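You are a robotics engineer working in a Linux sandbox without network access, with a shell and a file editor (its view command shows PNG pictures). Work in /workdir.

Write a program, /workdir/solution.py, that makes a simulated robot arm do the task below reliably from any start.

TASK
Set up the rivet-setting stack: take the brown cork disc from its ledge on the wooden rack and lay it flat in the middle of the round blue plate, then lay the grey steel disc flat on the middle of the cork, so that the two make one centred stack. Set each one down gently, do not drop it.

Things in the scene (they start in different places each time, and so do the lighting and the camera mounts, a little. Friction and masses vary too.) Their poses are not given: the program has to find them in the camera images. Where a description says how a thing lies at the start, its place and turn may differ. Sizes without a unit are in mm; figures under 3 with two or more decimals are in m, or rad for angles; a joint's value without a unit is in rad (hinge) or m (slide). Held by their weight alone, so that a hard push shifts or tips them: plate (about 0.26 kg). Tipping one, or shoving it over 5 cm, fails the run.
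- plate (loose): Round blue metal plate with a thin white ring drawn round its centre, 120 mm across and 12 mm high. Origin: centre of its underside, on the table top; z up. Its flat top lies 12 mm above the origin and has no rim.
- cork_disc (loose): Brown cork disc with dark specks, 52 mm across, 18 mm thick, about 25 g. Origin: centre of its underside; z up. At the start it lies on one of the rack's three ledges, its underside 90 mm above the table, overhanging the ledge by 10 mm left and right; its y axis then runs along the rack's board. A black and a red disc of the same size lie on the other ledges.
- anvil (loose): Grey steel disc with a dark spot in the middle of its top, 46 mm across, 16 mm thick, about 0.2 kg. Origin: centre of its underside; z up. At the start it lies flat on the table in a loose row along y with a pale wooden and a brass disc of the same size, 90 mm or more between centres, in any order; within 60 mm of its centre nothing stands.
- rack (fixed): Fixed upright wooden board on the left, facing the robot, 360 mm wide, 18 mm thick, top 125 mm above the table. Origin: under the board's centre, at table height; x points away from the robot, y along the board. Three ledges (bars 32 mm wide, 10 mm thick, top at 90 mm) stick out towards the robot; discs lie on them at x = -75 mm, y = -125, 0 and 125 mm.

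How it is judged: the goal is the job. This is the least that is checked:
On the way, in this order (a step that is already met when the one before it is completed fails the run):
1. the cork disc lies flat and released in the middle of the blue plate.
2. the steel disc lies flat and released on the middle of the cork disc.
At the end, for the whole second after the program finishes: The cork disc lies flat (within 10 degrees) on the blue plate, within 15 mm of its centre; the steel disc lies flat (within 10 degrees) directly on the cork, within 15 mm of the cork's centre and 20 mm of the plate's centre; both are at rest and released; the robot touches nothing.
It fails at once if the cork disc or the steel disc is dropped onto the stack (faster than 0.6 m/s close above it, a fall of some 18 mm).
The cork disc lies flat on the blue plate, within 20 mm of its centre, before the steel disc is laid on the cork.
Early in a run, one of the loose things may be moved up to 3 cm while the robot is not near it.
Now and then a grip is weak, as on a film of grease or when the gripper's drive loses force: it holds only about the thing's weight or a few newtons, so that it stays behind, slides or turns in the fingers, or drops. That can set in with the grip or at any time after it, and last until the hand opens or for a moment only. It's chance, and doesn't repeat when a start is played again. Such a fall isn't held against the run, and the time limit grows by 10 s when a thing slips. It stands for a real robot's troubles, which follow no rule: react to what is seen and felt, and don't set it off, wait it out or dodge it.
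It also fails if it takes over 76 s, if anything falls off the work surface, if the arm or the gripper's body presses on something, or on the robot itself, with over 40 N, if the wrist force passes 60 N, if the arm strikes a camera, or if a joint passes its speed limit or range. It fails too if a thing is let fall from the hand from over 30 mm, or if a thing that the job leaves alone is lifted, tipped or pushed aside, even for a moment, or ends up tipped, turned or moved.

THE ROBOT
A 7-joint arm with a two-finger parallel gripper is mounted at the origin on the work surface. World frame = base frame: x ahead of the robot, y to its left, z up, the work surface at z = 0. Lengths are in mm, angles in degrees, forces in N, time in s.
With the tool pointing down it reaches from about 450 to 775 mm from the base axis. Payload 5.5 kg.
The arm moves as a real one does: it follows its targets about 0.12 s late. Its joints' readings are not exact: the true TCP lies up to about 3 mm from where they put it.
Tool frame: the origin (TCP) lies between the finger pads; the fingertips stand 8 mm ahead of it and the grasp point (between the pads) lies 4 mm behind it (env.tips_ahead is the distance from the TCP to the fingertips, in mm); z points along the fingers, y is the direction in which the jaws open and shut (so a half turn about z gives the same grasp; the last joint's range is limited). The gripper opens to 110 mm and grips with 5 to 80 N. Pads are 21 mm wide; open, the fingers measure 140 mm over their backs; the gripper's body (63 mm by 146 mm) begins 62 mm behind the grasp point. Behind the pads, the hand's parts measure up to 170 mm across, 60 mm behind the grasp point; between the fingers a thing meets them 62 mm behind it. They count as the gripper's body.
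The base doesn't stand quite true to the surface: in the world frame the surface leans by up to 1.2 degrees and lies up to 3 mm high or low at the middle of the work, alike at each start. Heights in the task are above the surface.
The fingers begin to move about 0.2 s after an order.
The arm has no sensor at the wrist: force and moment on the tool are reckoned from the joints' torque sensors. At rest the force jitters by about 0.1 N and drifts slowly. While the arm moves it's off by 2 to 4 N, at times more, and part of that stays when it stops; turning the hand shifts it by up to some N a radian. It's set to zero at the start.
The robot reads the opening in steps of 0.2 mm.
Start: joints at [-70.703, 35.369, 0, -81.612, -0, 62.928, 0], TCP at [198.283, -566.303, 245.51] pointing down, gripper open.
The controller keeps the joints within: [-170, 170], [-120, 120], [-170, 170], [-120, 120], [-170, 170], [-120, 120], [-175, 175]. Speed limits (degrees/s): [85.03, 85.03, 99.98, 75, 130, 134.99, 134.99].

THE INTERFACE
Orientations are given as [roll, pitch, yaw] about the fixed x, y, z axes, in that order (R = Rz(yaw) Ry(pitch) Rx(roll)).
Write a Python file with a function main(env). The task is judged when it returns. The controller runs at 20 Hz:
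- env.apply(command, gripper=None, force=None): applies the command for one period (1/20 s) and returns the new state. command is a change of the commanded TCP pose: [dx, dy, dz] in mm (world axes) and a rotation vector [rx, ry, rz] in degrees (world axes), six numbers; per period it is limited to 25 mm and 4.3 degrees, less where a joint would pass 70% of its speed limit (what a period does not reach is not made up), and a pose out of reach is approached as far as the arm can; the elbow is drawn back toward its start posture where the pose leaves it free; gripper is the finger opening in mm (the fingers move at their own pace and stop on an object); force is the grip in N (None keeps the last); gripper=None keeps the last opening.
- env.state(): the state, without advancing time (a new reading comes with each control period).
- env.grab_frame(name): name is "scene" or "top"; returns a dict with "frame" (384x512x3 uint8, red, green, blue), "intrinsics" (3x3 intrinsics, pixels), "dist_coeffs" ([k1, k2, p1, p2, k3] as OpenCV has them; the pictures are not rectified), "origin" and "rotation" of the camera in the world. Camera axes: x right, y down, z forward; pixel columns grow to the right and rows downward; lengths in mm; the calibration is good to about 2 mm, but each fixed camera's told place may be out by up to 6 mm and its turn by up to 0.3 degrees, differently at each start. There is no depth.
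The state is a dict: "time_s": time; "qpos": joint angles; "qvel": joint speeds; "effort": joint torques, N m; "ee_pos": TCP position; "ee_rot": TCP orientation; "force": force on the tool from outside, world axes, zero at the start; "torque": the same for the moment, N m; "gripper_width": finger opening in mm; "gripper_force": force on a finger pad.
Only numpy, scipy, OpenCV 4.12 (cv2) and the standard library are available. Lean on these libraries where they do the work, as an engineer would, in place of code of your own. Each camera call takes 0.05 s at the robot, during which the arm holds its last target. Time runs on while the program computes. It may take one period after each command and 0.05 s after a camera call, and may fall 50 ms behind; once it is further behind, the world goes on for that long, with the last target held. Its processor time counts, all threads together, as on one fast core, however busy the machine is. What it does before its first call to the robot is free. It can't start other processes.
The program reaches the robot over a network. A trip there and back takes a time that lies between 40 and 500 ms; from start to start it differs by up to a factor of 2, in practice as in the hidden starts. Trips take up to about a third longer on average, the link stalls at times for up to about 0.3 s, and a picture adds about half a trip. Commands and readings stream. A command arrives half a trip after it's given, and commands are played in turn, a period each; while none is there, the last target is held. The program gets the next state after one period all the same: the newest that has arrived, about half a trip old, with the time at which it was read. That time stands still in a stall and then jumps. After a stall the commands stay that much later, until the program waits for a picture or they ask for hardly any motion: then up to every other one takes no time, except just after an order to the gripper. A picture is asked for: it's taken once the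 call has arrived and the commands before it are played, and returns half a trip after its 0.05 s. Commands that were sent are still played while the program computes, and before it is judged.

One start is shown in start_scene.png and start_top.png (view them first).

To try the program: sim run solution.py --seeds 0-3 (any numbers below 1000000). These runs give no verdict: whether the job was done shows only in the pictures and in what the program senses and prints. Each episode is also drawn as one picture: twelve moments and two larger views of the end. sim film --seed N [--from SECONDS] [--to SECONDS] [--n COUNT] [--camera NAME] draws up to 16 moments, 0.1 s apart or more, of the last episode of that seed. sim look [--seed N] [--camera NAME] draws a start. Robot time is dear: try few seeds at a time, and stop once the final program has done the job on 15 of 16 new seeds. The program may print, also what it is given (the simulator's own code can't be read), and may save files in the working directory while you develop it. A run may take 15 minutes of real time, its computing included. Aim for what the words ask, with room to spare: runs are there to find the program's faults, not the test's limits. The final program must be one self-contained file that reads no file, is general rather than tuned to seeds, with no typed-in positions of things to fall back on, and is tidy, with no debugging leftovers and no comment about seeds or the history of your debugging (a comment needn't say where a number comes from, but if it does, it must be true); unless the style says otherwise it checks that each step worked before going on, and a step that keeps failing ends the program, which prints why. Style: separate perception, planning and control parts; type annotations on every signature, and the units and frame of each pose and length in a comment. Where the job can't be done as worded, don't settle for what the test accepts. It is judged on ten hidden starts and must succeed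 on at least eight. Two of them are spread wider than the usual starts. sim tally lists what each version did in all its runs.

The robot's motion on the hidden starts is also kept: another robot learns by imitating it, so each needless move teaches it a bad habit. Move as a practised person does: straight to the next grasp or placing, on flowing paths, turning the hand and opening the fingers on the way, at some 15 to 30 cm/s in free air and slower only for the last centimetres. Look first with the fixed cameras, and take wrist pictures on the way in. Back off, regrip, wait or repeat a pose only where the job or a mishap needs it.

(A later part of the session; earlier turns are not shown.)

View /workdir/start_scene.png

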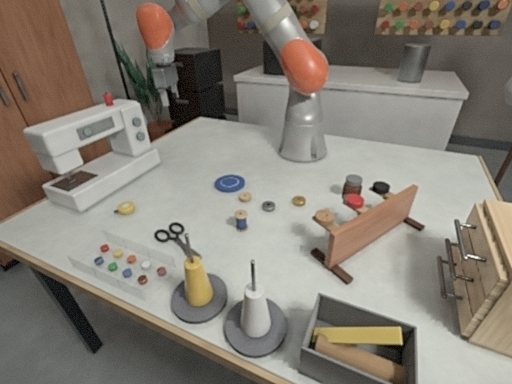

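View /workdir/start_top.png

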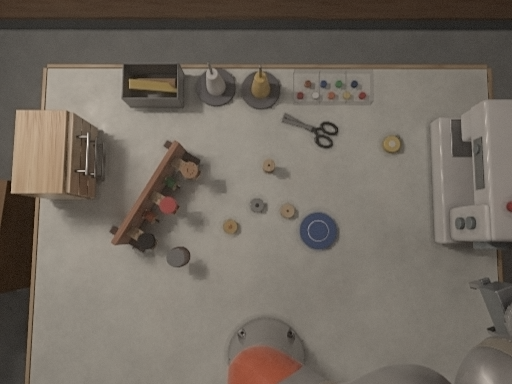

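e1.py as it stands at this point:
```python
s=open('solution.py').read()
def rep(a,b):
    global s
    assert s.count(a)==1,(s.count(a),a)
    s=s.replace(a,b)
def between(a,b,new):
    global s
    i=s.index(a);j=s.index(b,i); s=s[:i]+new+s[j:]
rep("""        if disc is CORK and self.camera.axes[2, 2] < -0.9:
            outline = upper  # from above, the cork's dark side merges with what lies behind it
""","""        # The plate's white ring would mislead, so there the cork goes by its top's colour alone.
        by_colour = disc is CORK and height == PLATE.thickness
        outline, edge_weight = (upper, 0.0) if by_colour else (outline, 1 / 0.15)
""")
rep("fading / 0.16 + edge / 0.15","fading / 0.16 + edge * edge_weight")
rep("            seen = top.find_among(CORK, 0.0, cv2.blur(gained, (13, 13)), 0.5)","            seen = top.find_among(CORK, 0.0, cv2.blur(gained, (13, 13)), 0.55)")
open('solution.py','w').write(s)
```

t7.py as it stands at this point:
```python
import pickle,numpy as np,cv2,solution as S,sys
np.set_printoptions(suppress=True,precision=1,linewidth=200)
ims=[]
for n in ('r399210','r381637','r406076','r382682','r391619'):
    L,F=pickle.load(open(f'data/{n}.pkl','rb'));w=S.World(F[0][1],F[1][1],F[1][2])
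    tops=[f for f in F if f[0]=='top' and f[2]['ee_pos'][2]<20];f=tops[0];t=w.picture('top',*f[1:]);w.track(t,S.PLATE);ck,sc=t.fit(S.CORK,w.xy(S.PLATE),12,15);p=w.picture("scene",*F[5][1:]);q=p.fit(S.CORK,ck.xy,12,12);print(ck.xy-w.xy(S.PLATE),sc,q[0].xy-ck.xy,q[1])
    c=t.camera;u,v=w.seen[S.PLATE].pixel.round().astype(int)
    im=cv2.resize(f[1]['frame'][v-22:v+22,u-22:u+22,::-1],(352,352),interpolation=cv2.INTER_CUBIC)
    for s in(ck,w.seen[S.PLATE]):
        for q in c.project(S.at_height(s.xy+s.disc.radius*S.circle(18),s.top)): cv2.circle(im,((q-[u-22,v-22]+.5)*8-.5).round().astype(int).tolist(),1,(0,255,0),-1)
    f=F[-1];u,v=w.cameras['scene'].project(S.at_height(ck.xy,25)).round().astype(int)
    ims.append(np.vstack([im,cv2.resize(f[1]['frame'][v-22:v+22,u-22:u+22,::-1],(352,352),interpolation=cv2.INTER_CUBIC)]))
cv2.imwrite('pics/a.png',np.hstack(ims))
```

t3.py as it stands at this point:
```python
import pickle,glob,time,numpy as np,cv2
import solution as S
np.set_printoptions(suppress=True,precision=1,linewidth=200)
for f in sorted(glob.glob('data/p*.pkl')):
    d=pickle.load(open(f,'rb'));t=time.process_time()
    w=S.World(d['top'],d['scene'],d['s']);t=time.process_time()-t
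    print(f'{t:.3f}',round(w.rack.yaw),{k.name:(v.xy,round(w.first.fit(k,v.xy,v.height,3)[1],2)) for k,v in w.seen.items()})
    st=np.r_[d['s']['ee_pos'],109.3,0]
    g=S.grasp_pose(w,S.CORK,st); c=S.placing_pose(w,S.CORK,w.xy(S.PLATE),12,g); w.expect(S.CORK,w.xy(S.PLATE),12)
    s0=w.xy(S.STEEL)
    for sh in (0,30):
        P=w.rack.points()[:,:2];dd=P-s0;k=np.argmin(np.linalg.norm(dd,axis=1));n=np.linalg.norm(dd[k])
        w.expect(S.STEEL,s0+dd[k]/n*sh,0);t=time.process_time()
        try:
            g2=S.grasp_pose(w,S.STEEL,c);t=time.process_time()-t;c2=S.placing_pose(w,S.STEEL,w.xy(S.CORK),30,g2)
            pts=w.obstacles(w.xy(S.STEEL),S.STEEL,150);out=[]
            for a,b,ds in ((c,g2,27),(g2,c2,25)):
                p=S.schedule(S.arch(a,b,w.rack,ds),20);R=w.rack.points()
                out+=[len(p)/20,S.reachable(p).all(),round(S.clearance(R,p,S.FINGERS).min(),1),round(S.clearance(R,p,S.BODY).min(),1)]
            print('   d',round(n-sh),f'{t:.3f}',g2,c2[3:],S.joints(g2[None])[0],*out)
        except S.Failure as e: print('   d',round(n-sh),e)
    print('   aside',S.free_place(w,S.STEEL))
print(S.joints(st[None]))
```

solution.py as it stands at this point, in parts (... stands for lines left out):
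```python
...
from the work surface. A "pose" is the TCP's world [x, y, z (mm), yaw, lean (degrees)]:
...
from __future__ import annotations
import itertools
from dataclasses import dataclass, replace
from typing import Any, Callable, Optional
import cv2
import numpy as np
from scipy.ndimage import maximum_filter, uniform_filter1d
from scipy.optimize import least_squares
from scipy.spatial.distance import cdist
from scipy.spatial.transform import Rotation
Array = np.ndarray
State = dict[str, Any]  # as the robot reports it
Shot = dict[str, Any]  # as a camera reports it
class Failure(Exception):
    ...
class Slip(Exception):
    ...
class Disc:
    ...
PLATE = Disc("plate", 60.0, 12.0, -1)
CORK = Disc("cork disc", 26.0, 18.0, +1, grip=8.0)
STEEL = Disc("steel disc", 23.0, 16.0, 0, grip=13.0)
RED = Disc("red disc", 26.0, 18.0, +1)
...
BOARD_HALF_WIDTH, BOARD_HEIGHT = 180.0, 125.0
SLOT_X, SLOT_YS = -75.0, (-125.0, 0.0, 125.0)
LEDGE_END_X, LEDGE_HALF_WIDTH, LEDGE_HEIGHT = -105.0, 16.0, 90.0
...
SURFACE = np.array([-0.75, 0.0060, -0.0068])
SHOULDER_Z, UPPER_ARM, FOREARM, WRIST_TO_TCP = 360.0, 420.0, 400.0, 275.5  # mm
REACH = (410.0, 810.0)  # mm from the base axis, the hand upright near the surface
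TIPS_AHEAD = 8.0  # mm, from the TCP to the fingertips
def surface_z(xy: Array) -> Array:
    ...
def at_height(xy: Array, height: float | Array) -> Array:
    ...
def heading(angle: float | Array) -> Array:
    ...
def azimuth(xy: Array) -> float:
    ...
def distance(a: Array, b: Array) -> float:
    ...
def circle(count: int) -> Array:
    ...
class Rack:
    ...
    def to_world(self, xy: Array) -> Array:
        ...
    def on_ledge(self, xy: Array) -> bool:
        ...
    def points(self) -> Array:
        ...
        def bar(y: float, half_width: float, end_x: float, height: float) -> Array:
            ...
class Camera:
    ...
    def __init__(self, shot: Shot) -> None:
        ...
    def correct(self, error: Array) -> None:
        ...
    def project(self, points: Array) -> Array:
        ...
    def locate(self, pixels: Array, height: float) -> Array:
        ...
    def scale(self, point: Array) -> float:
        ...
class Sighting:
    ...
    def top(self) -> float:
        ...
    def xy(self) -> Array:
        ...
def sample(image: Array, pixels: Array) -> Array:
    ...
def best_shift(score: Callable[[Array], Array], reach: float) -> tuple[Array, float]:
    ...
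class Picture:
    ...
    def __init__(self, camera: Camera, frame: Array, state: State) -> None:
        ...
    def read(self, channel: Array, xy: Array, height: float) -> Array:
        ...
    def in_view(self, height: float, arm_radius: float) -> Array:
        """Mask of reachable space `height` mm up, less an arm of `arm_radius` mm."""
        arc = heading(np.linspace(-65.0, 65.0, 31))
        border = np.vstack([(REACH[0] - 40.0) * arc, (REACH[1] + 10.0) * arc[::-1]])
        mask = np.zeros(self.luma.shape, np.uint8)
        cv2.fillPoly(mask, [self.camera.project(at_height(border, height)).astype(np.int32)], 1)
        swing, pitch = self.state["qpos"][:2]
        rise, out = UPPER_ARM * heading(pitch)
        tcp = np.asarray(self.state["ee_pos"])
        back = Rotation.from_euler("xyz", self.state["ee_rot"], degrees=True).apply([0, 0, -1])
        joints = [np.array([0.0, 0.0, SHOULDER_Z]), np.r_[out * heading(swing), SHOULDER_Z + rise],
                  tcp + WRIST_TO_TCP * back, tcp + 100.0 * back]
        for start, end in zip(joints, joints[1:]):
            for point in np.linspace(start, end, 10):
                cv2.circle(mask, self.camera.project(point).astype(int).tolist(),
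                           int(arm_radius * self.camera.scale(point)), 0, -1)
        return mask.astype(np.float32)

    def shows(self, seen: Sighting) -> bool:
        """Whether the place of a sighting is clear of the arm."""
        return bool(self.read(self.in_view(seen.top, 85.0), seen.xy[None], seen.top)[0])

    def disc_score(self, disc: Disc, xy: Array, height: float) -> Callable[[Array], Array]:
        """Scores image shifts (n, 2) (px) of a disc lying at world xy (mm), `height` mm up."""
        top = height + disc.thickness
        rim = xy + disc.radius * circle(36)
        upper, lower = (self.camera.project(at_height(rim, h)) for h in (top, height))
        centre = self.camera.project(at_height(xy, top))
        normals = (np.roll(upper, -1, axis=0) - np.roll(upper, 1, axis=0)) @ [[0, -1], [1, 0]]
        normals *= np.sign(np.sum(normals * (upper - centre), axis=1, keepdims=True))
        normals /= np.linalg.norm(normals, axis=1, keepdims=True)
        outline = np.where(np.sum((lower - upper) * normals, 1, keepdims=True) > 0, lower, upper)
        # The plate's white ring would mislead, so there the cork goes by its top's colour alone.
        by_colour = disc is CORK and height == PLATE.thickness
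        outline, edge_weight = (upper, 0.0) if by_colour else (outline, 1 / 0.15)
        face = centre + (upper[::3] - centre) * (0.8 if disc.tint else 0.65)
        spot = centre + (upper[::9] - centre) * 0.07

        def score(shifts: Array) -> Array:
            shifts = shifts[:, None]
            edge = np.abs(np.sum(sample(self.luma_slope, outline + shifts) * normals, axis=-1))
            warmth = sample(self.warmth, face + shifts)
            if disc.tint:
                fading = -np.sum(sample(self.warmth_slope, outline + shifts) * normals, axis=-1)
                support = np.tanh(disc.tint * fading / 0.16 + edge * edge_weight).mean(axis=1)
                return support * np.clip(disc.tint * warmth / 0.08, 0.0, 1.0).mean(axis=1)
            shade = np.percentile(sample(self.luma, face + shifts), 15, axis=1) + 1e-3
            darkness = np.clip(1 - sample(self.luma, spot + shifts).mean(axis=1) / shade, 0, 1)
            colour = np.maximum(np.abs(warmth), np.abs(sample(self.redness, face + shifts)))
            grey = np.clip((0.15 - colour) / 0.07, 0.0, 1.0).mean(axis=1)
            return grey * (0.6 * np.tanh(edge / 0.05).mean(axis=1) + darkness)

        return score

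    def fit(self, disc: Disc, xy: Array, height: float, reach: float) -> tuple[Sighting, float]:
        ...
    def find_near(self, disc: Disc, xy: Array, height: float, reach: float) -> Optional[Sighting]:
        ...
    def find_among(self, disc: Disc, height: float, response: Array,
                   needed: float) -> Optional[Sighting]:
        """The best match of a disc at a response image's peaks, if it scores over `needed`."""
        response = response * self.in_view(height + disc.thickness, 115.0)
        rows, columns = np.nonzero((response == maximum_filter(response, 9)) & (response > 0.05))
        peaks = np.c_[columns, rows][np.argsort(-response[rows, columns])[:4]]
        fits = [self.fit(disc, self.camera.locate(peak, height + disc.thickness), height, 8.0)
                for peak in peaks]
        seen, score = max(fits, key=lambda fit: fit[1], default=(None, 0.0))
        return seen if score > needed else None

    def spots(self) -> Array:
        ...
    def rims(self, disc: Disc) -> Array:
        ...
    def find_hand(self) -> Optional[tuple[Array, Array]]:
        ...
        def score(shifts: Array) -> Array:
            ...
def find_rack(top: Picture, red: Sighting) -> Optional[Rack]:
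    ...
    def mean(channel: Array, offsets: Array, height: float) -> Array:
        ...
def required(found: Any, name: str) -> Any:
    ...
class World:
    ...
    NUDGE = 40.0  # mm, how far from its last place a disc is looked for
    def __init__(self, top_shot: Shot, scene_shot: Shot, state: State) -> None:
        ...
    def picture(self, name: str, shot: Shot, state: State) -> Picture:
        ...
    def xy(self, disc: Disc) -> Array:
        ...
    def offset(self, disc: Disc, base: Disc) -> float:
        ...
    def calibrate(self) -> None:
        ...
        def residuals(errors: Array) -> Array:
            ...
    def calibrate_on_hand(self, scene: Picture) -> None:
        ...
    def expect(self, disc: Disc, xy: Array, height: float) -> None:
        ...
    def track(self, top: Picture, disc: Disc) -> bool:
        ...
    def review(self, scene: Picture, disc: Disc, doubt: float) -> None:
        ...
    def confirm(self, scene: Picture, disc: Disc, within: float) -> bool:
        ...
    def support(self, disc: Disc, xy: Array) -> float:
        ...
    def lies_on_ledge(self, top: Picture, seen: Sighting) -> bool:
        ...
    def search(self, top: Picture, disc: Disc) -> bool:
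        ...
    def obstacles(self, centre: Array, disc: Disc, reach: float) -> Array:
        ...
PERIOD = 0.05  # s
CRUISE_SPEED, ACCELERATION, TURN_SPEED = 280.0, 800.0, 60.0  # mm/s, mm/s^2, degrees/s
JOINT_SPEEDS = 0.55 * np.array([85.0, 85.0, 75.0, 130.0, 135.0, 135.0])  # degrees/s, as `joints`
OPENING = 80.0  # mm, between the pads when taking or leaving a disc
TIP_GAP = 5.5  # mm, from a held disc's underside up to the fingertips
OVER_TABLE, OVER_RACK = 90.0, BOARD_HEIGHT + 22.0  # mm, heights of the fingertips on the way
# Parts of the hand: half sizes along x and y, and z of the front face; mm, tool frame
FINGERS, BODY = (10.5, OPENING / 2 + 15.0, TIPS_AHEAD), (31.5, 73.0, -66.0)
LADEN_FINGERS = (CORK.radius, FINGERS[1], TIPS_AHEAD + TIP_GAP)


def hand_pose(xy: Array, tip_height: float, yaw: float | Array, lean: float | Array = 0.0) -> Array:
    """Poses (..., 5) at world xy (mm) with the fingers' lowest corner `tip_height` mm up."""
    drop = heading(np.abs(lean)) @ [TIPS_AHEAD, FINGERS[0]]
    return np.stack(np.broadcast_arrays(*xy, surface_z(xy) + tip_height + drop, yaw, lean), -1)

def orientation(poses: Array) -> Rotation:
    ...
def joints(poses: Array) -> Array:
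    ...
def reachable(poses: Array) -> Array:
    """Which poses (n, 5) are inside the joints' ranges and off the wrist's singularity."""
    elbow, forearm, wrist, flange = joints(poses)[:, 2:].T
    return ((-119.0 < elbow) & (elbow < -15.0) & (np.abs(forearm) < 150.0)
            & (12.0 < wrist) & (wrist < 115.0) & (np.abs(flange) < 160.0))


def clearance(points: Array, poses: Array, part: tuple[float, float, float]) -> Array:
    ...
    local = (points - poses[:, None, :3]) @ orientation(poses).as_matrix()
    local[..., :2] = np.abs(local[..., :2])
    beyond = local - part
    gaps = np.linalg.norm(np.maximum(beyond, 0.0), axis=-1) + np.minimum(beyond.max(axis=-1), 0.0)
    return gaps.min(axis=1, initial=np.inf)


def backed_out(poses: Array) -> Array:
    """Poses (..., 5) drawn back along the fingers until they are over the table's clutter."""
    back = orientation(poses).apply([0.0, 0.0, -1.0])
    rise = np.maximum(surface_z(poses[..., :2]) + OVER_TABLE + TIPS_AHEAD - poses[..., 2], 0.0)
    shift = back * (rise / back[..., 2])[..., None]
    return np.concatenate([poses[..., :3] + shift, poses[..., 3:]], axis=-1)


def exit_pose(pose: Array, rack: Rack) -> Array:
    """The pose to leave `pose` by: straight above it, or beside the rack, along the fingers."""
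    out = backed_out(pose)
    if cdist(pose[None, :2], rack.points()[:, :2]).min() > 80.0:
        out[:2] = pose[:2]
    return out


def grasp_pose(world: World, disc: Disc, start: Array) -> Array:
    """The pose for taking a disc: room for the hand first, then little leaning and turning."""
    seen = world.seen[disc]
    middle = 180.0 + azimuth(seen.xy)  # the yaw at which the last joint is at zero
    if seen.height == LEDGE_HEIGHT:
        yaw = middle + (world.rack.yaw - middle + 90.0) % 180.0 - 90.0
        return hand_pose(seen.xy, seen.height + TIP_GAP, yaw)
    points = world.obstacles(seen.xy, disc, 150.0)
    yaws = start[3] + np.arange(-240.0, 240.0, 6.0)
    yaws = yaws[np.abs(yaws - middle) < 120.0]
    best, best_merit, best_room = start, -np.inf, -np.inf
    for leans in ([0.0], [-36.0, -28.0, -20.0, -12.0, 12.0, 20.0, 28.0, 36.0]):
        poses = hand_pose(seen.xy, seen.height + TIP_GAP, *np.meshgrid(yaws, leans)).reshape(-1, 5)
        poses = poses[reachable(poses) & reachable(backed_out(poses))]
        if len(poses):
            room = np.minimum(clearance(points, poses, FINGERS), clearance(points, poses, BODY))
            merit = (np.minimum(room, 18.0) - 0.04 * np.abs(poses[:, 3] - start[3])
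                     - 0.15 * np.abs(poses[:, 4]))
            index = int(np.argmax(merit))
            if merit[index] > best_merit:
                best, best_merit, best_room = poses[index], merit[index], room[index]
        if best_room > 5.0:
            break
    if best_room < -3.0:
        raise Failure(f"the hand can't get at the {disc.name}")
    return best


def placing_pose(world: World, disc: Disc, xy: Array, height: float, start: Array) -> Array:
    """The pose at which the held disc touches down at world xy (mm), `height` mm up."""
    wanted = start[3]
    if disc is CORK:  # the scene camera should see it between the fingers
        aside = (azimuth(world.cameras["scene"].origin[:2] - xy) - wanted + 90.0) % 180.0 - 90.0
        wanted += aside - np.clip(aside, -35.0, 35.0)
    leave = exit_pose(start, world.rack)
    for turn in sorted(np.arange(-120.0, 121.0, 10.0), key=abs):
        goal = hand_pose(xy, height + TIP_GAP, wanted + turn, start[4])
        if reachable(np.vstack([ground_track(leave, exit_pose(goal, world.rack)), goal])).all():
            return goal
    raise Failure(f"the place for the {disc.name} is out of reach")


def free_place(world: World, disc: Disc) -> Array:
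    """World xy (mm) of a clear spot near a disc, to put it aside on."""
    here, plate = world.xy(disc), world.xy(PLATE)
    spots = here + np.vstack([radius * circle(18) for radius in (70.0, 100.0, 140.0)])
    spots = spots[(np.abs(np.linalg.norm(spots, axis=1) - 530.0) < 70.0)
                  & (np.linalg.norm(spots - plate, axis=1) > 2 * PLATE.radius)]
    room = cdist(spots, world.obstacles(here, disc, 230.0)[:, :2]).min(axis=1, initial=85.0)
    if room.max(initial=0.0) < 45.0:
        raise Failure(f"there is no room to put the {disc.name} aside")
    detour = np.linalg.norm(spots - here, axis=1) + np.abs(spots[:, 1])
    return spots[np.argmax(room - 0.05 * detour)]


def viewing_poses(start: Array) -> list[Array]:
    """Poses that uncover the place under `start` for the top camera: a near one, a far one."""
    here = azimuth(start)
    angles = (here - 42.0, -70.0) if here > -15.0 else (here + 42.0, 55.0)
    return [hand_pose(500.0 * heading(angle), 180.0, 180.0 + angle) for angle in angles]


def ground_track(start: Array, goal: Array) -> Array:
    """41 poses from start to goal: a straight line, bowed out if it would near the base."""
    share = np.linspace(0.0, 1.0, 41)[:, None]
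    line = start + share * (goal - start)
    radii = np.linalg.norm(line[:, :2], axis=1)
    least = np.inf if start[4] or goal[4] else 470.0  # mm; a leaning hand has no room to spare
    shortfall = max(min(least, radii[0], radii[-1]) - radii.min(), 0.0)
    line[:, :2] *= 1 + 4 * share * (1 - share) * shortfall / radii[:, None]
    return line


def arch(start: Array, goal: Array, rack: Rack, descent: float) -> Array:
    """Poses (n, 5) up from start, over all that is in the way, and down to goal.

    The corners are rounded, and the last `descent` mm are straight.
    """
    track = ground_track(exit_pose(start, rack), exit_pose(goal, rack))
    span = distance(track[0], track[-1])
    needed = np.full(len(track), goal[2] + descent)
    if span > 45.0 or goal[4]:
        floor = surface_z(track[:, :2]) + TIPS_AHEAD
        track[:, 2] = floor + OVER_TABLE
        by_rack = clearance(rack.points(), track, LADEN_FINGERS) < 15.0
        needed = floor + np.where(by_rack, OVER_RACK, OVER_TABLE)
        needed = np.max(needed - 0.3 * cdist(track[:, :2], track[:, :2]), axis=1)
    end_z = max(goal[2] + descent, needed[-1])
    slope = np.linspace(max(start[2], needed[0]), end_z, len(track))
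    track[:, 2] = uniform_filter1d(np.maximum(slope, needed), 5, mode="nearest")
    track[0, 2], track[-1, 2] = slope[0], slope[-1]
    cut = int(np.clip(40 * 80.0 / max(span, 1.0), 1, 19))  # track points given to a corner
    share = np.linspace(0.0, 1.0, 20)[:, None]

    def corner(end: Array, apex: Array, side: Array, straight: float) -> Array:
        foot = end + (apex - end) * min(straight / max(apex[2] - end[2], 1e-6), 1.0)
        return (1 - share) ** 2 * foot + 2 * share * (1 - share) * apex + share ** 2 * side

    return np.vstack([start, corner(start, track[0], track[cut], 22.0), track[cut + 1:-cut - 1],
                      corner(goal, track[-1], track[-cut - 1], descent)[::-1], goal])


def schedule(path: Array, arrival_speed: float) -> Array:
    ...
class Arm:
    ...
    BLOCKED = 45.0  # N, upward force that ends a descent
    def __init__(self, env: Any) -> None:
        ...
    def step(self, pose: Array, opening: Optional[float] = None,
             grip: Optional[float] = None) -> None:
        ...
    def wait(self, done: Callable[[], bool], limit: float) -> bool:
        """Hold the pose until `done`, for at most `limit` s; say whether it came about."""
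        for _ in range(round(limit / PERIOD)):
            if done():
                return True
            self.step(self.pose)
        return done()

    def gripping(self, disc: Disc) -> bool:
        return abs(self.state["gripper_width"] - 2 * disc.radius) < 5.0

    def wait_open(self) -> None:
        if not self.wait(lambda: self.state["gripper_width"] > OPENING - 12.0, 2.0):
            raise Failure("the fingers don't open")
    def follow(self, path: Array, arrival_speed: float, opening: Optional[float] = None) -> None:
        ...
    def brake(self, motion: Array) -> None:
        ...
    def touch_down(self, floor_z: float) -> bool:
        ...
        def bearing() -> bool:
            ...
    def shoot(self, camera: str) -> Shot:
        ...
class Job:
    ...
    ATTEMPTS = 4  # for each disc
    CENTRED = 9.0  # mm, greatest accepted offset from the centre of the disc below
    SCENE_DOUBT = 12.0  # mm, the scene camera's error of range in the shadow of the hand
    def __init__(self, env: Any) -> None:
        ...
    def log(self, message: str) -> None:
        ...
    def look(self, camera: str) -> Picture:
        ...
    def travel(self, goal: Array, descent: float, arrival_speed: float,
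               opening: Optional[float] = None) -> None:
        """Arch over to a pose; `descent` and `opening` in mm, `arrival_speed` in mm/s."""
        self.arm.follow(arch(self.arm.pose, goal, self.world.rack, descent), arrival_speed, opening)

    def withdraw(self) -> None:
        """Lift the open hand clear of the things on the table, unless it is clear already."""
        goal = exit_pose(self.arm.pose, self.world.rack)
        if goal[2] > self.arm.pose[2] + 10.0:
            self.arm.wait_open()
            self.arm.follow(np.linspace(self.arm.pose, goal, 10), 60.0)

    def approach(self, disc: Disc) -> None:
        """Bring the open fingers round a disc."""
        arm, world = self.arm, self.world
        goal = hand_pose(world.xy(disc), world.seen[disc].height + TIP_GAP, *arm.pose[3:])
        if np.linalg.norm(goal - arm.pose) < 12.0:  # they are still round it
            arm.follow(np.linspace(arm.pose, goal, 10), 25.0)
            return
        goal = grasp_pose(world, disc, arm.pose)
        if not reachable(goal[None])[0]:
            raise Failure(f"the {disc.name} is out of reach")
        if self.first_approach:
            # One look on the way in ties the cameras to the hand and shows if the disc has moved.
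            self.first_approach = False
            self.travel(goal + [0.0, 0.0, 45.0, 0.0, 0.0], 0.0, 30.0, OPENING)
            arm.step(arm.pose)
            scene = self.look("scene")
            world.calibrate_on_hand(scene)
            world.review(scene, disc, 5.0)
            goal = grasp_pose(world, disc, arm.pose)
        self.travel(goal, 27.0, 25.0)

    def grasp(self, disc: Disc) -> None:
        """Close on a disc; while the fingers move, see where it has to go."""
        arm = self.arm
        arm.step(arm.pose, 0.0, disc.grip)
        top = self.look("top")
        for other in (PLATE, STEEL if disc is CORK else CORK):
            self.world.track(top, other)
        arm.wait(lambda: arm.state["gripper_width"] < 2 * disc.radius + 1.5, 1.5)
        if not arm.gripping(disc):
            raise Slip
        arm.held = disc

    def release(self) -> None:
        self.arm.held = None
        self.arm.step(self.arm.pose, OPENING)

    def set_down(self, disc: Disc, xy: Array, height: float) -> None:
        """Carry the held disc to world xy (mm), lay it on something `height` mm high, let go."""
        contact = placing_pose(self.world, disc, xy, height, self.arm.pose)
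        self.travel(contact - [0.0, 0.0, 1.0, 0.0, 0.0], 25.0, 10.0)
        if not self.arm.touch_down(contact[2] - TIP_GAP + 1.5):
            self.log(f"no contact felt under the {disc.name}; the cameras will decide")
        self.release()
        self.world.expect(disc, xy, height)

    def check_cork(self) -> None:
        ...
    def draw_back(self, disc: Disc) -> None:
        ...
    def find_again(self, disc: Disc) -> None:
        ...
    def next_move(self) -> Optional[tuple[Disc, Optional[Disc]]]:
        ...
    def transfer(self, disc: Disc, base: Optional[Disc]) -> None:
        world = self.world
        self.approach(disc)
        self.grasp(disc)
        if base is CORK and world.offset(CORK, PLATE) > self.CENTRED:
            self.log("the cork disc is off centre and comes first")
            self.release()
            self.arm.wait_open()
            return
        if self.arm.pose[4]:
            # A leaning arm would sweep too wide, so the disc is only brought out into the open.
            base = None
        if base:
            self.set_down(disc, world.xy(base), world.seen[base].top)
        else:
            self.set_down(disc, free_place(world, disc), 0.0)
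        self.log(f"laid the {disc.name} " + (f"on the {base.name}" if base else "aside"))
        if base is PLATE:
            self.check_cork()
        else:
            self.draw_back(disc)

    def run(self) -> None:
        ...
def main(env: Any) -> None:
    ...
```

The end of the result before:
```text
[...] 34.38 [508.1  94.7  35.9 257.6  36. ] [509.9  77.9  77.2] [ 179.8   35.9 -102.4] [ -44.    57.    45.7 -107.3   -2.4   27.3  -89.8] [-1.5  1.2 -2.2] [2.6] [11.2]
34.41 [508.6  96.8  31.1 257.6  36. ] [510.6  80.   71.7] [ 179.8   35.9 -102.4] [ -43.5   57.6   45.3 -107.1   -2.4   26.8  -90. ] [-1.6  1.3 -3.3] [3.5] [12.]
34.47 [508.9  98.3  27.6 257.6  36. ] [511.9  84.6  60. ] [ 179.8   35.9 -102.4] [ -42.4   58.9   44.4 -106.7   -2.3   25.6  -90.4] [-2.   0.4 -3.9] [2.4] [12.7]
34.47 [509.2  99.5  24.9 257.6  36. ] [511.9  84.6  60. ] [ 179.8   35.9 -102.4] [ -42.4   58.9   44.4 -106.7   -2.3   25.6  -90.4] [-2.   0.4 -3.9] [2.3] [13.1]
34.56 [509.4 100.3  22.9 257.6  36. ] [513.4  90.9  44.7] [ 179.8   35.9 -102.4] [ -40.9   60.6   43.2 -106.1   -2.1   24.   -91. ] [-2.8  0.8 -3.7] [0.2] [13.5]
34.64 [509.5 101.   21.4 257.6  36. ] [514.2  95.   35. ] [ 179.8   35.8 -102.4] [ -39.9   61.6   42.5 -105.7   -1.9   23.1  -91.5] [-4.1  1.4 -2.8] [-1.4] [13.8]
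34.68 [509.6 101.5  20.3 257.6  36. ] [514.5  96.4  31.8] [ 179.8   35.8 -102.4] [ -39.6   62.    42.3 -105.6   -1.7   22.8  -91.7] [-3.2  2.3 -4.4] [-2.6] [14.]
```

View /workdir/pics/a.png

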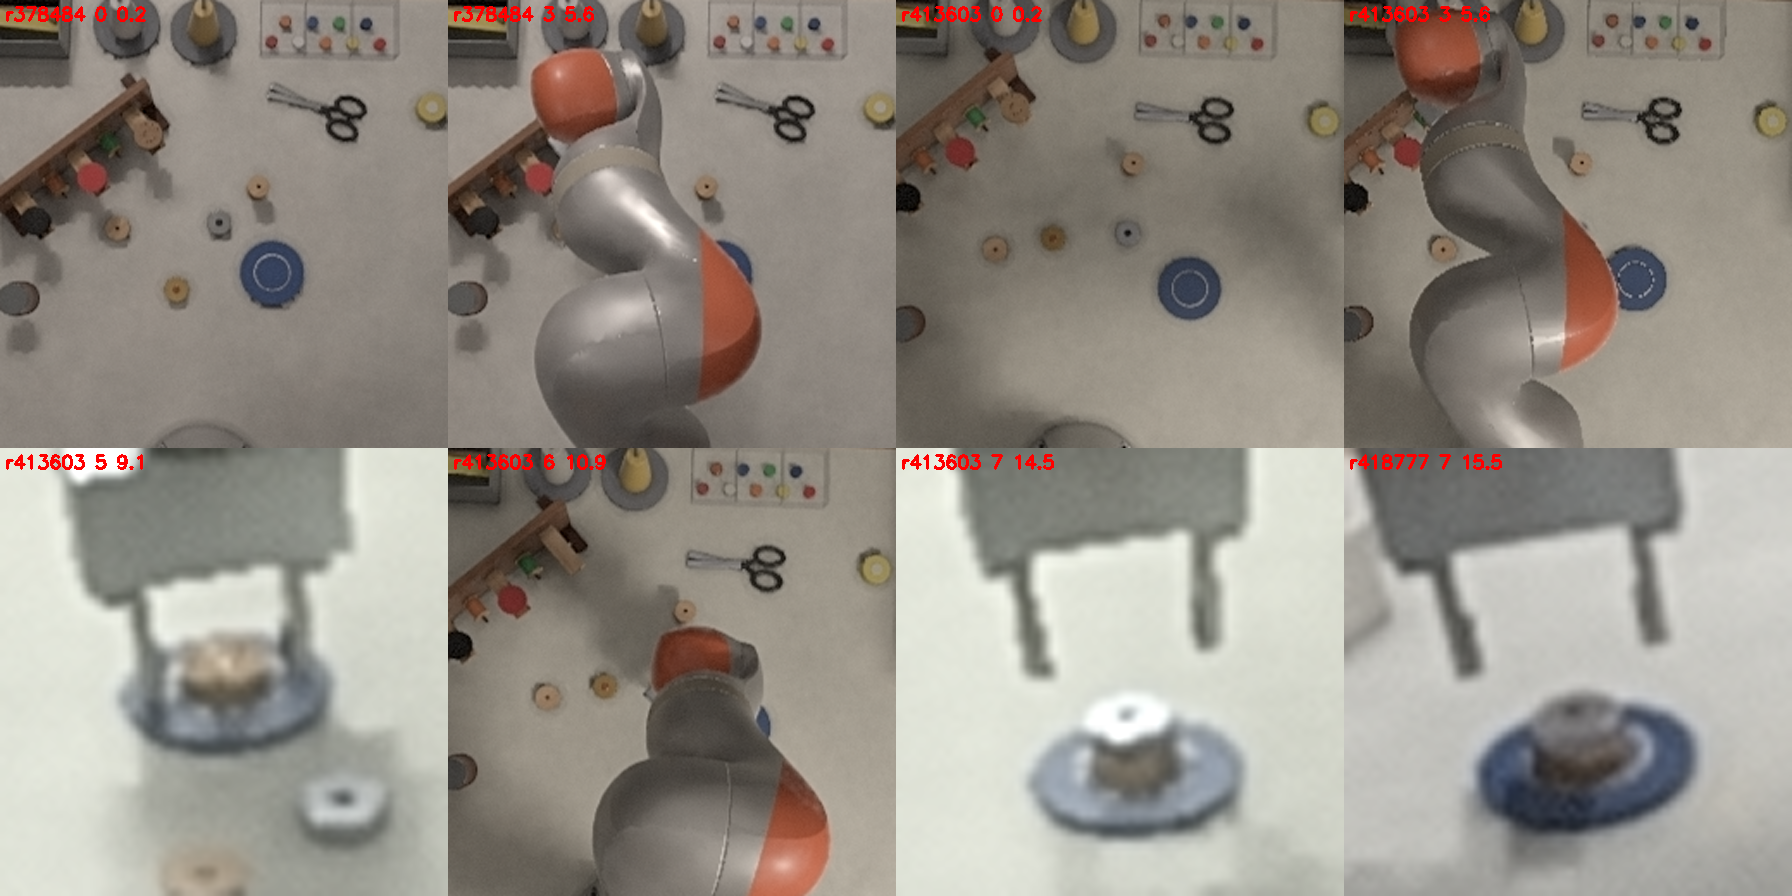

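```bash
cd /workdir; cat ed.py - > e1.py <<'E'
between("        # The plate's white ring would","        face = centre",'''        # On the plate, whose white ring would mislead, the cork goes by its bright top alone.
        by_top = disc is CORK and height == PLATE.thickness
        outline = upper if by_top else outline
''')
rep("            edge = np.abs(np.sum(sample(self.luma_slope, outline + shifts) * normals, axis=-1))\n","""            edge = np.sum(sample(self.luma_slope, outline + shifts) * normals, axis=-1)
            edge = -3 * edge if by_top else np.abs(edge)
""")
rep("edge * edge_weight","edge / 0.15")
between("def backed_out(","def viewing_poses(",'''def backed_out(poses: Array) -> Array:
    """Poses (..., 5) drawn back along the fingers until they are over the table's clutter."""
    back = orientation(poses).apply([0.0, 0.0, -1.0])
    rise = np.maximum(surface_z(poses[..., :2]) + OVER_TABLE + TIPS_AHEAD - poses[..., 2], 0.0)
    shift = back * (rise / back[..., 2])[..., None]
    return np.concatenate([poses[..., :3] + shift, poses[..., 3:]], axis=-1)


def choose_pose(xy: Array, height: float, obstacles: Array, yaw: float,
                lean_groups: list[Array]) -> Optional[Array]:
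    """A pose for the hand round a disc at world xy (mm), its underside `height` mm up.

    Room from the obstacles (world points, mm) comes first, then little leaning, then staying
    near `yaw` (degrees). A later group of leans (degrees) is tried only if room is short.
    """
    yaws = yaw + np.arange(-240.0, 240.0, 6.0)
    yaws = yaws[np.abs(yaws - 180.0 - azimuth(xy)) < 120.0]  # keeps the last joint in mid range
    best, best_merit, best_room = None, -np.inf, -np.inf
    for leans in lean_groups:
        poses = hand_pose(xy, height + TIP_GAP, *np.meshgrid(yaws, leans)).reshape(-1, 5)
        poses = poses[reachable(poses) & reachable(backed_out(poses))]
        if len(poses):
            room = np.minimum(*(clearance(obstacles, poses, part) for part in (FINGERS, BODY)))
            merit = (np.minimum(room, 18.0) - 0.04 * np.abs(poses[:, 3] - yaw)
                     - 0.15 * np.abs(poses[:, 4]))
            index = int(np.argmax(merit))
            if merit[index] > best_merit:
                best, best_merit, best_room = poses[index], merit[index], room[index]
        if best_room > 5.0:
            break
    return best if best_room > -2.0 else None


def grasp_pose(world: World, disc: Disc, start: Array) -> Array:
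    """The pose for taking a disc; the hand leans only for reach or to get under a ledge."""
    seen = world.seen[disc]
    if seen.height == LEDGE_HEIGHT:  # the jaws go along the board, to the overhanging sides
        middle = 180.0 + azimuth(seen.xy)  # the yaw at which the last joint is at zero
        yaw = middle + (world.rack.yaw - middle + 90.0) % 180.0 - 90.0
        poses = hand_pose(seen.xy, seen.height + TIP_GAP, yaw, np.concatenate(SLIGHT_LEANS))
        pose = next(iter(poses[reachable(poses) & reachable(poses + HOVER)]), None)
    else:
        pose = choose_pose(seen.xy, seen.height, world.obstacles(seen.xy, disc, 150.0),
                           start[3], SLIGHT_LEANS + [STEEP_LEANS])
    if pose is None:
        raise Failure(f"the hand can't get at the {disc.name}")
    return pose


def stacking_pose(world: World, disc: Disc, base: Disc, start: Array) -> Array:
    """The pose at which the held disc touches down on the middle of `base`."""
    seen, yaw = world.seen[base], start[3]
    if disc is CORK:  # the scene camera should see it between the fingers
        aside = (azimuth(world.cameras["scene"].origin[:2] - seen.xy) - yaw + 90.0) % 180.0 - 90.0
        yaw += aside - np.clip(aside, -35.0, 35.0)
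    pose = choose_pose(seen.xy, seen.top, world.rack.points(), yaw,
                       [start[4] + leans for leans in SLIGHT_LEANS])
    if pose is None:
        raise Failure(f"the middle of the {base.name} is out of reach")
    return pose


def parking_pose(world: World, disc: Disc, start: Array) -> Array:
    """The pose at which the held disc touches down on a clear spot of the table close by."""
    here = start[:2]
    spots = here + np.vstack([radius * circle(18) for radius in (70.0, 100.0, 140.0)])
    spots = spots[(np.abs(np.linalg.norm(spots, axis=1) - 520.0) < 80.0)
                  & (np.linalg.norm(spots - world.xy(PLATE), axis=1) > 2 * PLATE.radius)]
    obstacles = world.obstacles(here, disc, 250.0)
    room = cdist(spots, obstacles[:, :2]).min(axis=1, initial=65.0)
    options = []
    for spot in spots[room > max(room.max(initial=0.0) - 15.0, 40.0)]:
        for turn in np.arange(-60.0, 61.0, 15.0):
            pose = hand_pose(spot, TIP_GAP, start[3] + turn, start[4])
            options.append((distance(spot, here) + abs(spot[1]) + 2 * abs(turn), pose))
    poses = np.array([pose for _, pose in sorted(options, key=lambda option: option[0])])
    if len(poses):
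        fits = reachable(poses) & reachable(backed_out(poses))
        for pose in poses[fits]:
            if clearance(obstacles, pose[None], BODY)[0] > 15.0:
                return pose
    raise Failure(f"there is no room to put the {disc.name} aside")


''')
between("def ground_track(","    span = distance(track[0]",'''def ground_track(start: Array, goal: Array) -> Array:
    """41 poses from start to goal: straight, but bowed out where the wrist would near the base."""
    line = np.linspace(start, goal, 41)
    to_wrist = orientation(line).apply([0.0, 0.0, -WRIST_TO_TCP])[:, :2]
    wrist = np.linspace(start[:2] + to_wrist[0], goal[:2] + to_wrist[-1], len(line))
    straight = np.linalg.norm(wrist, axis=1)
    round_way = np.linspace(straight[0], straight[-1], len(line))
    bow = np.max((np.minimum(round_way, 460.0) - straight) / (round_way - straight + 1e-6))
    radii = straight + np.clip(bow, 0.0, 1.0) * (round_way - straight)
    line[:, :2] = wrist * (radii / straight)[:, None] - to_wrist
    return line


def arch(start: Array, goal: Array, rack: Rack, descent: float, laden: bool) -> Array:
    """Poses (n, 5) up from start, over all that is in the way, and down to goal.

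    The corners are rounded, and the last `descent` mm are straight.
    """
    track = ground_track(backed_out(start), backed_out(goal))
''')
rep("clearance(rack.points(), track, LADEN_FINGERS) < 15.0","clearance(rack.points(), track, LADEN_FINGERS if laden else FINGERS) < 15.0")
rep("if span > 45.0 or goal[4]:","if span > 45.0 or abs(goal[4]) > SLIGHT_LEAN:")
rep("LADEN_FINGERS = (CORK.radius, FINGERS[1], TIPS_AHEAD + TIP_GAP)\n","""LADEN_FINGERS = (CORK.radius, CORK.radius + 15.0, TIPS_AHEAD + TIP_GAP)
SLIGHT_LEAN = 8.0  # degrees; up to this, the arm sweeps hardly wider than when upright
SLIGHT_LEANS = [np.zeros(1)] + [np.array([-lean, lean]) for lean in (2.0, 4.0, 6.0, SLIGHT_LEAN)]
STEEP_LEANS = np.array([-36.0, -28.0, -20.0, -12.0, 12.0, 20.0, 28.0, 36.0])
HOVER = np.array([0.0, 0.0, 45.0, 0.0, 0.0])  # change of pose, from a grasp to just above it
""")
rep("-119.0 < elbow","-118.5 < elbow")
rep("        self.arm.follow(arch(self.arm.pose, goal, self.world.rack, descent), arrival_speed, opening)","""        path = arch(self.arm.pose, goal, self.world.rack, descent, self.arm.held is not None)
        self.arm.follow(path, arrival_speed, opening)""")
rep("goal = exit_pose(self.arm.pose, self.world.rack)","goal = backed_out(self.arm.pose)")
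rep("""        if not reachable(goal[None])[0]:
            raise Failure(f"the {disc.name} is out of reach")
""","")
rep("goal + [0.0, 0.0, 45.0, 0.0, 0.0]","goal + HOVER")
between("    def grasp(self","    def release(",'''    def grasp(self, disc: Disc) -> None:
        """Close on a disc; while the fingers move, see where it has to go."""
        arm, world = self.arm, self.world
        arm.step(arm.pose, 0.0, disc.grip)
        top = self.look("top")
        plate_seen = world.track(top, PLATE)
        world.track(top, STEEL if disc is CORK else CORK)
        if disc is CORK and not plate_seen:
            world.review(self.look("scene"), PLATE, 5.0)
        arm.wait(lambda: arm.state["gripper_width"] < 2 * disc.radius + 1.5, 1.5)
        arm.take_up_error()
        if not arm.gripping(disc):
            raise Slip
        arm.held = disc

''')
rep("    def gripping(",'''    def take_up_error(self) -> None:
        """At rest: go on from where the arm is, if a joint limit held it short of its target."""
        if np.linalg.norm(self.state["ee_pos"] - self.pose[:3]) > 2.0:
            self.pose = np.r_[self.state["ee_pos"], self.pose[3:]]

    def gripping(''')
between("    def set_down(","        self.travel(contact -",'''    def set_down(self, disc: Disc, base: Optional[Disc]) -> None:
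        """Carry the held disc to `base` (None: aside), lower it until it bears, and let go."""
        world, start = self.world, self.arm.pose
        contact = stacking_pose(world, disc, base, start) if base else parking_pose(world, disc, start)
''')
rep("self.world.expect(disc, xy, height)","world.expect(disc, contact[:2], world.seen[base].top if base else 0.0)")
between("        if self.arm.pose[4]:","        self.log(f\"laid",'''        if abs(self.arm.pose[4]) > SLIGHT_LEAN:
            base = None  # the arm would sweep too wide, so the disc is first brought into the open
        self.set_down(disc, base)
''')
rep('self.read(self.in_view(seen.top, 85.0)','self.read(self.in_view(seen.top, 95.0)')
rep("self.in_view(height + disc.thickness, 115.0)","self.in_view(height + disc.thickness, 125.0)")
rep("(REACH[0] - 40.0) * arc","(REACH[0] - 70.0) * arc")
open('solution.py','w').write(s)
E
python3 e1.py; cat > t7.py <<'E'
import pickle,numpy as np,cv2,solution as S,sys
np.set_printoptions(suppress=True,precision=1,linewidth=200)
ims=[]
for n,k in (('r399210',None),('r381637',None),('r406076',None),('r382682',None),('r391619',None),('r418777',None),('r393049',8)):
    L,F=pickle.load(open(f'data/{n}.pkl','rb'));w=S.World(F[0][1],F[1][1],F[1][2])
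    tops=[f for f in F if f[0]=='top' and f[2]['ee_pos'][2]<20];f=F[k] if k else tops[0];t=w.picture('top',*f[1:]);w.track(t,S.PLATE);ck,sc=t.fit(S.CORK,w.xy(S.PLATE),12,15)
    p=w.picture("scene",*F[5][1:]);q=p.fit(S.CORK,ck.xy,12,12);print(ck.xy-w.xy(S.PLATE),round(sc,2),q[0].xy-ck.xy,round(q[1],2))
    c=t.camera;u,v=w.seen[S.PLATE].pixel.round().astype(int)
    im=cv2.resize(f[1]['frame'][v-22:v+22,u-22:u+22,::-1],(352,352),interpolation=cv2.INTER_CUBIC)
    for s,r in((ck,26),(w.seen[S.PLATE],60),(w.seen[S.PLATE],34)):
        for q in c.project(S.at_height(s.xy+r*S.circle(18),s.top)): cv2.circle(im,((q-[u-22,v-22]+.5)*8-.5).round().astype(int).tolist(),1,(0,255,0) if r!=34 else (0,0,255),-1)
    ims.append(im)
ims.append(im*0)
cv2.imwrite('pics/a.png',np.vstack([np.hstack(ims[:4]),np.hstack(ims[4:])]))
L,F=pickle.load(open(f'data/r413603.pkl','rb'));w=S.World(F[0][1],F[1][1],F[1][2]);p=w.picture("scene",*F[5][1:]);q=p.fit(S.CORK,F[5][2]['ee_pos'][:2],12,12);print(q[0].xy-F[5][2]['ee_pos'][:2],q[1])
E
python3 t7.py
cat > t3.py <<'E'
import pickle,glob,time,numpy as np,cv2
import solution as S
np.set_printoptions(suppress=True,precision=1,linewidth=200)
rng=np.random.default_rng(0);bad=0;n=0;fails=[];steep=0;tmax=0
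def chk(tag,w,a,b,ds,laden,skip=False):
    global bad
    p=S.schedule(S.arch(a,b,w.rack,ds,laden),20);R=w.rack.points();J=S.joints(p)
    f=S.clearance(R,p,(10.5,38,8) if laden else S.FINGERS).min();bd=S.clearance(R,p,S.BODY).min()
    acc=np.linalg.norm(np.diff(p[:,:3],2,axis=0),axis=1).max()*400
    if J[:,2].min()<-119.3 or J[:,2].max()>-10 or abs(J[:,5]).max()>172 or (not skip and f<4) or bd<2 or acc>2600 or len(p)>110:
        bad+=1;print(tag,a,b,'elbow',J[:,2].min().round(1),'q6',J[:,4].min().round(1),'q7',abs(J[:,5]).max().round(),'f',round(f,1),'b',round(bd,1),'acc',round(acc),'T',len(p)/20)
for f in sorted(glob.glob('data/p*.pkl')):
  d=pickle.load(open(f,'rb'));w=S.World(d['top'],d['scene'],d['s']);s0=dict(w.seen)
  for k in range(14):
    w.seen=dict(s0);n+=1
    st=np.r_[d['s']['ee_pos'],109.3,0]
    w.expect(S.PLATE,w.xy(S.PLATE)+rng.normal(size=2)*18,0)
    if k%2: 
        P=w.rack.points();P=P[P[:,2]>75][:,:2];dd=P-w.xy(S.STEEL);j=np.argmin(np.linalg.norm(dd,axis=1));m=np.linalg.norm(dd[j]);sh=dd[j]/m*(m-rng.uniform(10,45))
    else: sh=30*S.heading(rng.uniform(0,360))
    w.expect(S.STEEL,w.xy(S.STEEL)+sh,0)
    try:
        g=S.grasp_pose(w,S.CORK,st);chk('toCork',w,st,g+S.HOVER,0,False);chk('down',w,g+S.HOVER,g,27,False,True)
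        c=S.stacking_pose(w,S.CORK,S.PLATE,g);chk('toPlate',w,g,c,25,True,True);w.expect(S.CORK,w.xy(S.PLATE),12)
        t=time.process_time();g=S.grasp_pose(w,S.STEEL,c);tmax=max(tmax,time.process_time()-t);chk('toSteel',w,c,g,27,False)
        if abs(g[4])>8:
            steep+=1;t=time.process_time();a=S.parking_pose(w,S.STEEL,g);tmax=max(tmax,time.process_time()-t);chk('park',w,g,a,25,True);w.expect(S.STEEL,a[:2],0);b=S.backed_out(a)
            g=S.grasp_pose(w,S.STEEL,b);chk('regrasp',w,b,g,27,False);assert abs(g[4])<=8
        c=S.stacking_pose(w,S.STEEL,S.CORK,g);chk('toStack',w,g,c,25,True)
    except S.Failure as e: print('FAIL',e,w.xy(S.STEEL),w.xy(S.PLATE),k%2 and m-np.linalg.norm(sh))
print(n,bad,steep,tmax)
E
OMP_NUM_THREADS=1 python3 t3.py
```

View /workdir/pics/a.png

```text
[-0.6  4.5] 0.68 [12.6  7.4] 0.21
[0.1 2.6] 0.94 [7.1 8.1] 0.54
[-2.   1.3] 0.91 [9.2 8.4] 0.72
[-2.   4.6] 0.97 [10.8  4.2] 0.56
[2.7 1.9] 0.91 [6.1 6.2] 0.64
[2.5 4.5] 0.95 [7.6 3.8] 0.73
[1.2 6.5] 0.95 [13.9 12.5] 0.6
[ 8.2 13.3] 0.35897657970212216
park [486.2 112.9  18.9 250.   28. ] [474.   44.   19.3 250.   28. ] elbow -116.7 q6 27.8 q7 142.0 f 27.7 b 13.3 acc 2876 T 1.35
park [481.2 103.4  18.  244.   20. ] [469.1  34.4  18.4 244.   20. ] elbow -117.8 q6 20.3 q7 125.0 f 30.7 b 14.1 acc 2624 T 1.3
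park [481.1 103.   18.  244.   20. ] [468.9  34.1  18.4 244.   20. ] elbow -117.8 q6 20.3 q7 125.0 f 31.1 b 14.5 acc 2624 T 1.3
park [490.5 150.   18.7 248.5  28. ] [436.9 105.1  18.6 263.5  28. ] elbow -117.8 q6 25.8 q7 147.0 f 27.4 b 13.2 acc 2767 T 1.35
park [490.7 150.2  18.7 248.5  28. ] [437.1 105.2  18.7 263.5  28. ] elbow -117.7 q6 25.8 q7 147.0 f 27.2 b 13.0 acc 2767 T 1.35
park [491.8 151.5  18.7 248.5  28. ] [438.1 106.5  18.6 263.5  28. ] elbow -117.6 q6 25.8 q7 146.0 f 25.8 b 11.4 acc 2767 T 1.35
park [567.   99.4  20.1 227.7  36. ] [554.8  30.5  20.5 227.7  36. ] elbow -117.2 q6 27.5 q7 147.0 f 28.5 b 17.3 acc 2983 T 1.4
park [566.7  99.3  20.1 227.7  36. ] [554.5  30.4  20.5 227.7  36. ] elbow -117.2 q6 27.5 q7 147.0 f 28.8 b 17.6 acc 2983 T 1.4
park [573.9 148.8  19.2 239.3  28. ] [561.7  79.8  19.6 239.3  28. ] elbow -108.1 q6 24.5 q7 124.0 f 32.0 b 18.6 acc 2853 T 1.35
park [568.3 140.6  18.3 239.3  20. ] [556.1  71.6  18.7 239.3  20. ] elbow -105.3 q6 23.2 q7 102.0 f 34.5 b 18.2 acc 2616 T 1.3
park [575.4  15.6  20.1 224.8  28. ] [521.7 -29.4  20.1 224.8  28. ] elbow -115.7 q6 23.3 q7 136.0 f 33.3 b 19.9 acc 2836 T 1.35
park [575.8  15.9  20.1 224.8  28. ] [522.1 -29.   20.1 224.8  28. ] elbow -115.6 q6 23.2 q7 136.0 f 32.8 b 19.4 acc 2836 T 1.35
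park [575.1  15.3  20.1 224.8  28. ] [521.4 -29.7  20.1 224.8  28. ] elbow -115.7 q6 23.3 q7 136.0 f 33.7 b 20.3 acc 2836 T 1.35
park [570.3  10.5  20.1 224.8  28. ] [516.7 -34.5  20.1 224.8  28. ] elbow -116.2 q6 23.4 q7 137.0 f 39.7 b 27.1 acc 2838 T 1.35
park [616.5  74.8  20.6 219.3  36. ] [581.5  14.2  20.8 219.3  36. ] elbow -115.1 q6 24.0 q7 146.0 f 34.0 b 27.0 acc 3054 T 1.4
park [516.9 124.5  18.1 239.2  20. ] [504.8  55.5  18.5 239.2  20. ] elbow -113.8 q6 19.8 q7 114.0 f 5.6 b 5.0 acc 2830 T 1.6
toSteel [ 610.3 -319.6   30.6  203.2    0. ] [516.7 128.1  19.  239.2  28. ] elbow -114.8 q6 23.5 q7 134.0 f 3.3 b 12.1 acc 1487 T 2.55
park [516.7 128.1  19.  239.2  28. ] [504.5  59.1  19.4 239.2  28. ] elbow -117.1 q6 23.5 q7 138.0 f 5.9 b 12.5 acc 2850 T 1.35
112 18 24 0.07612141800000005
```

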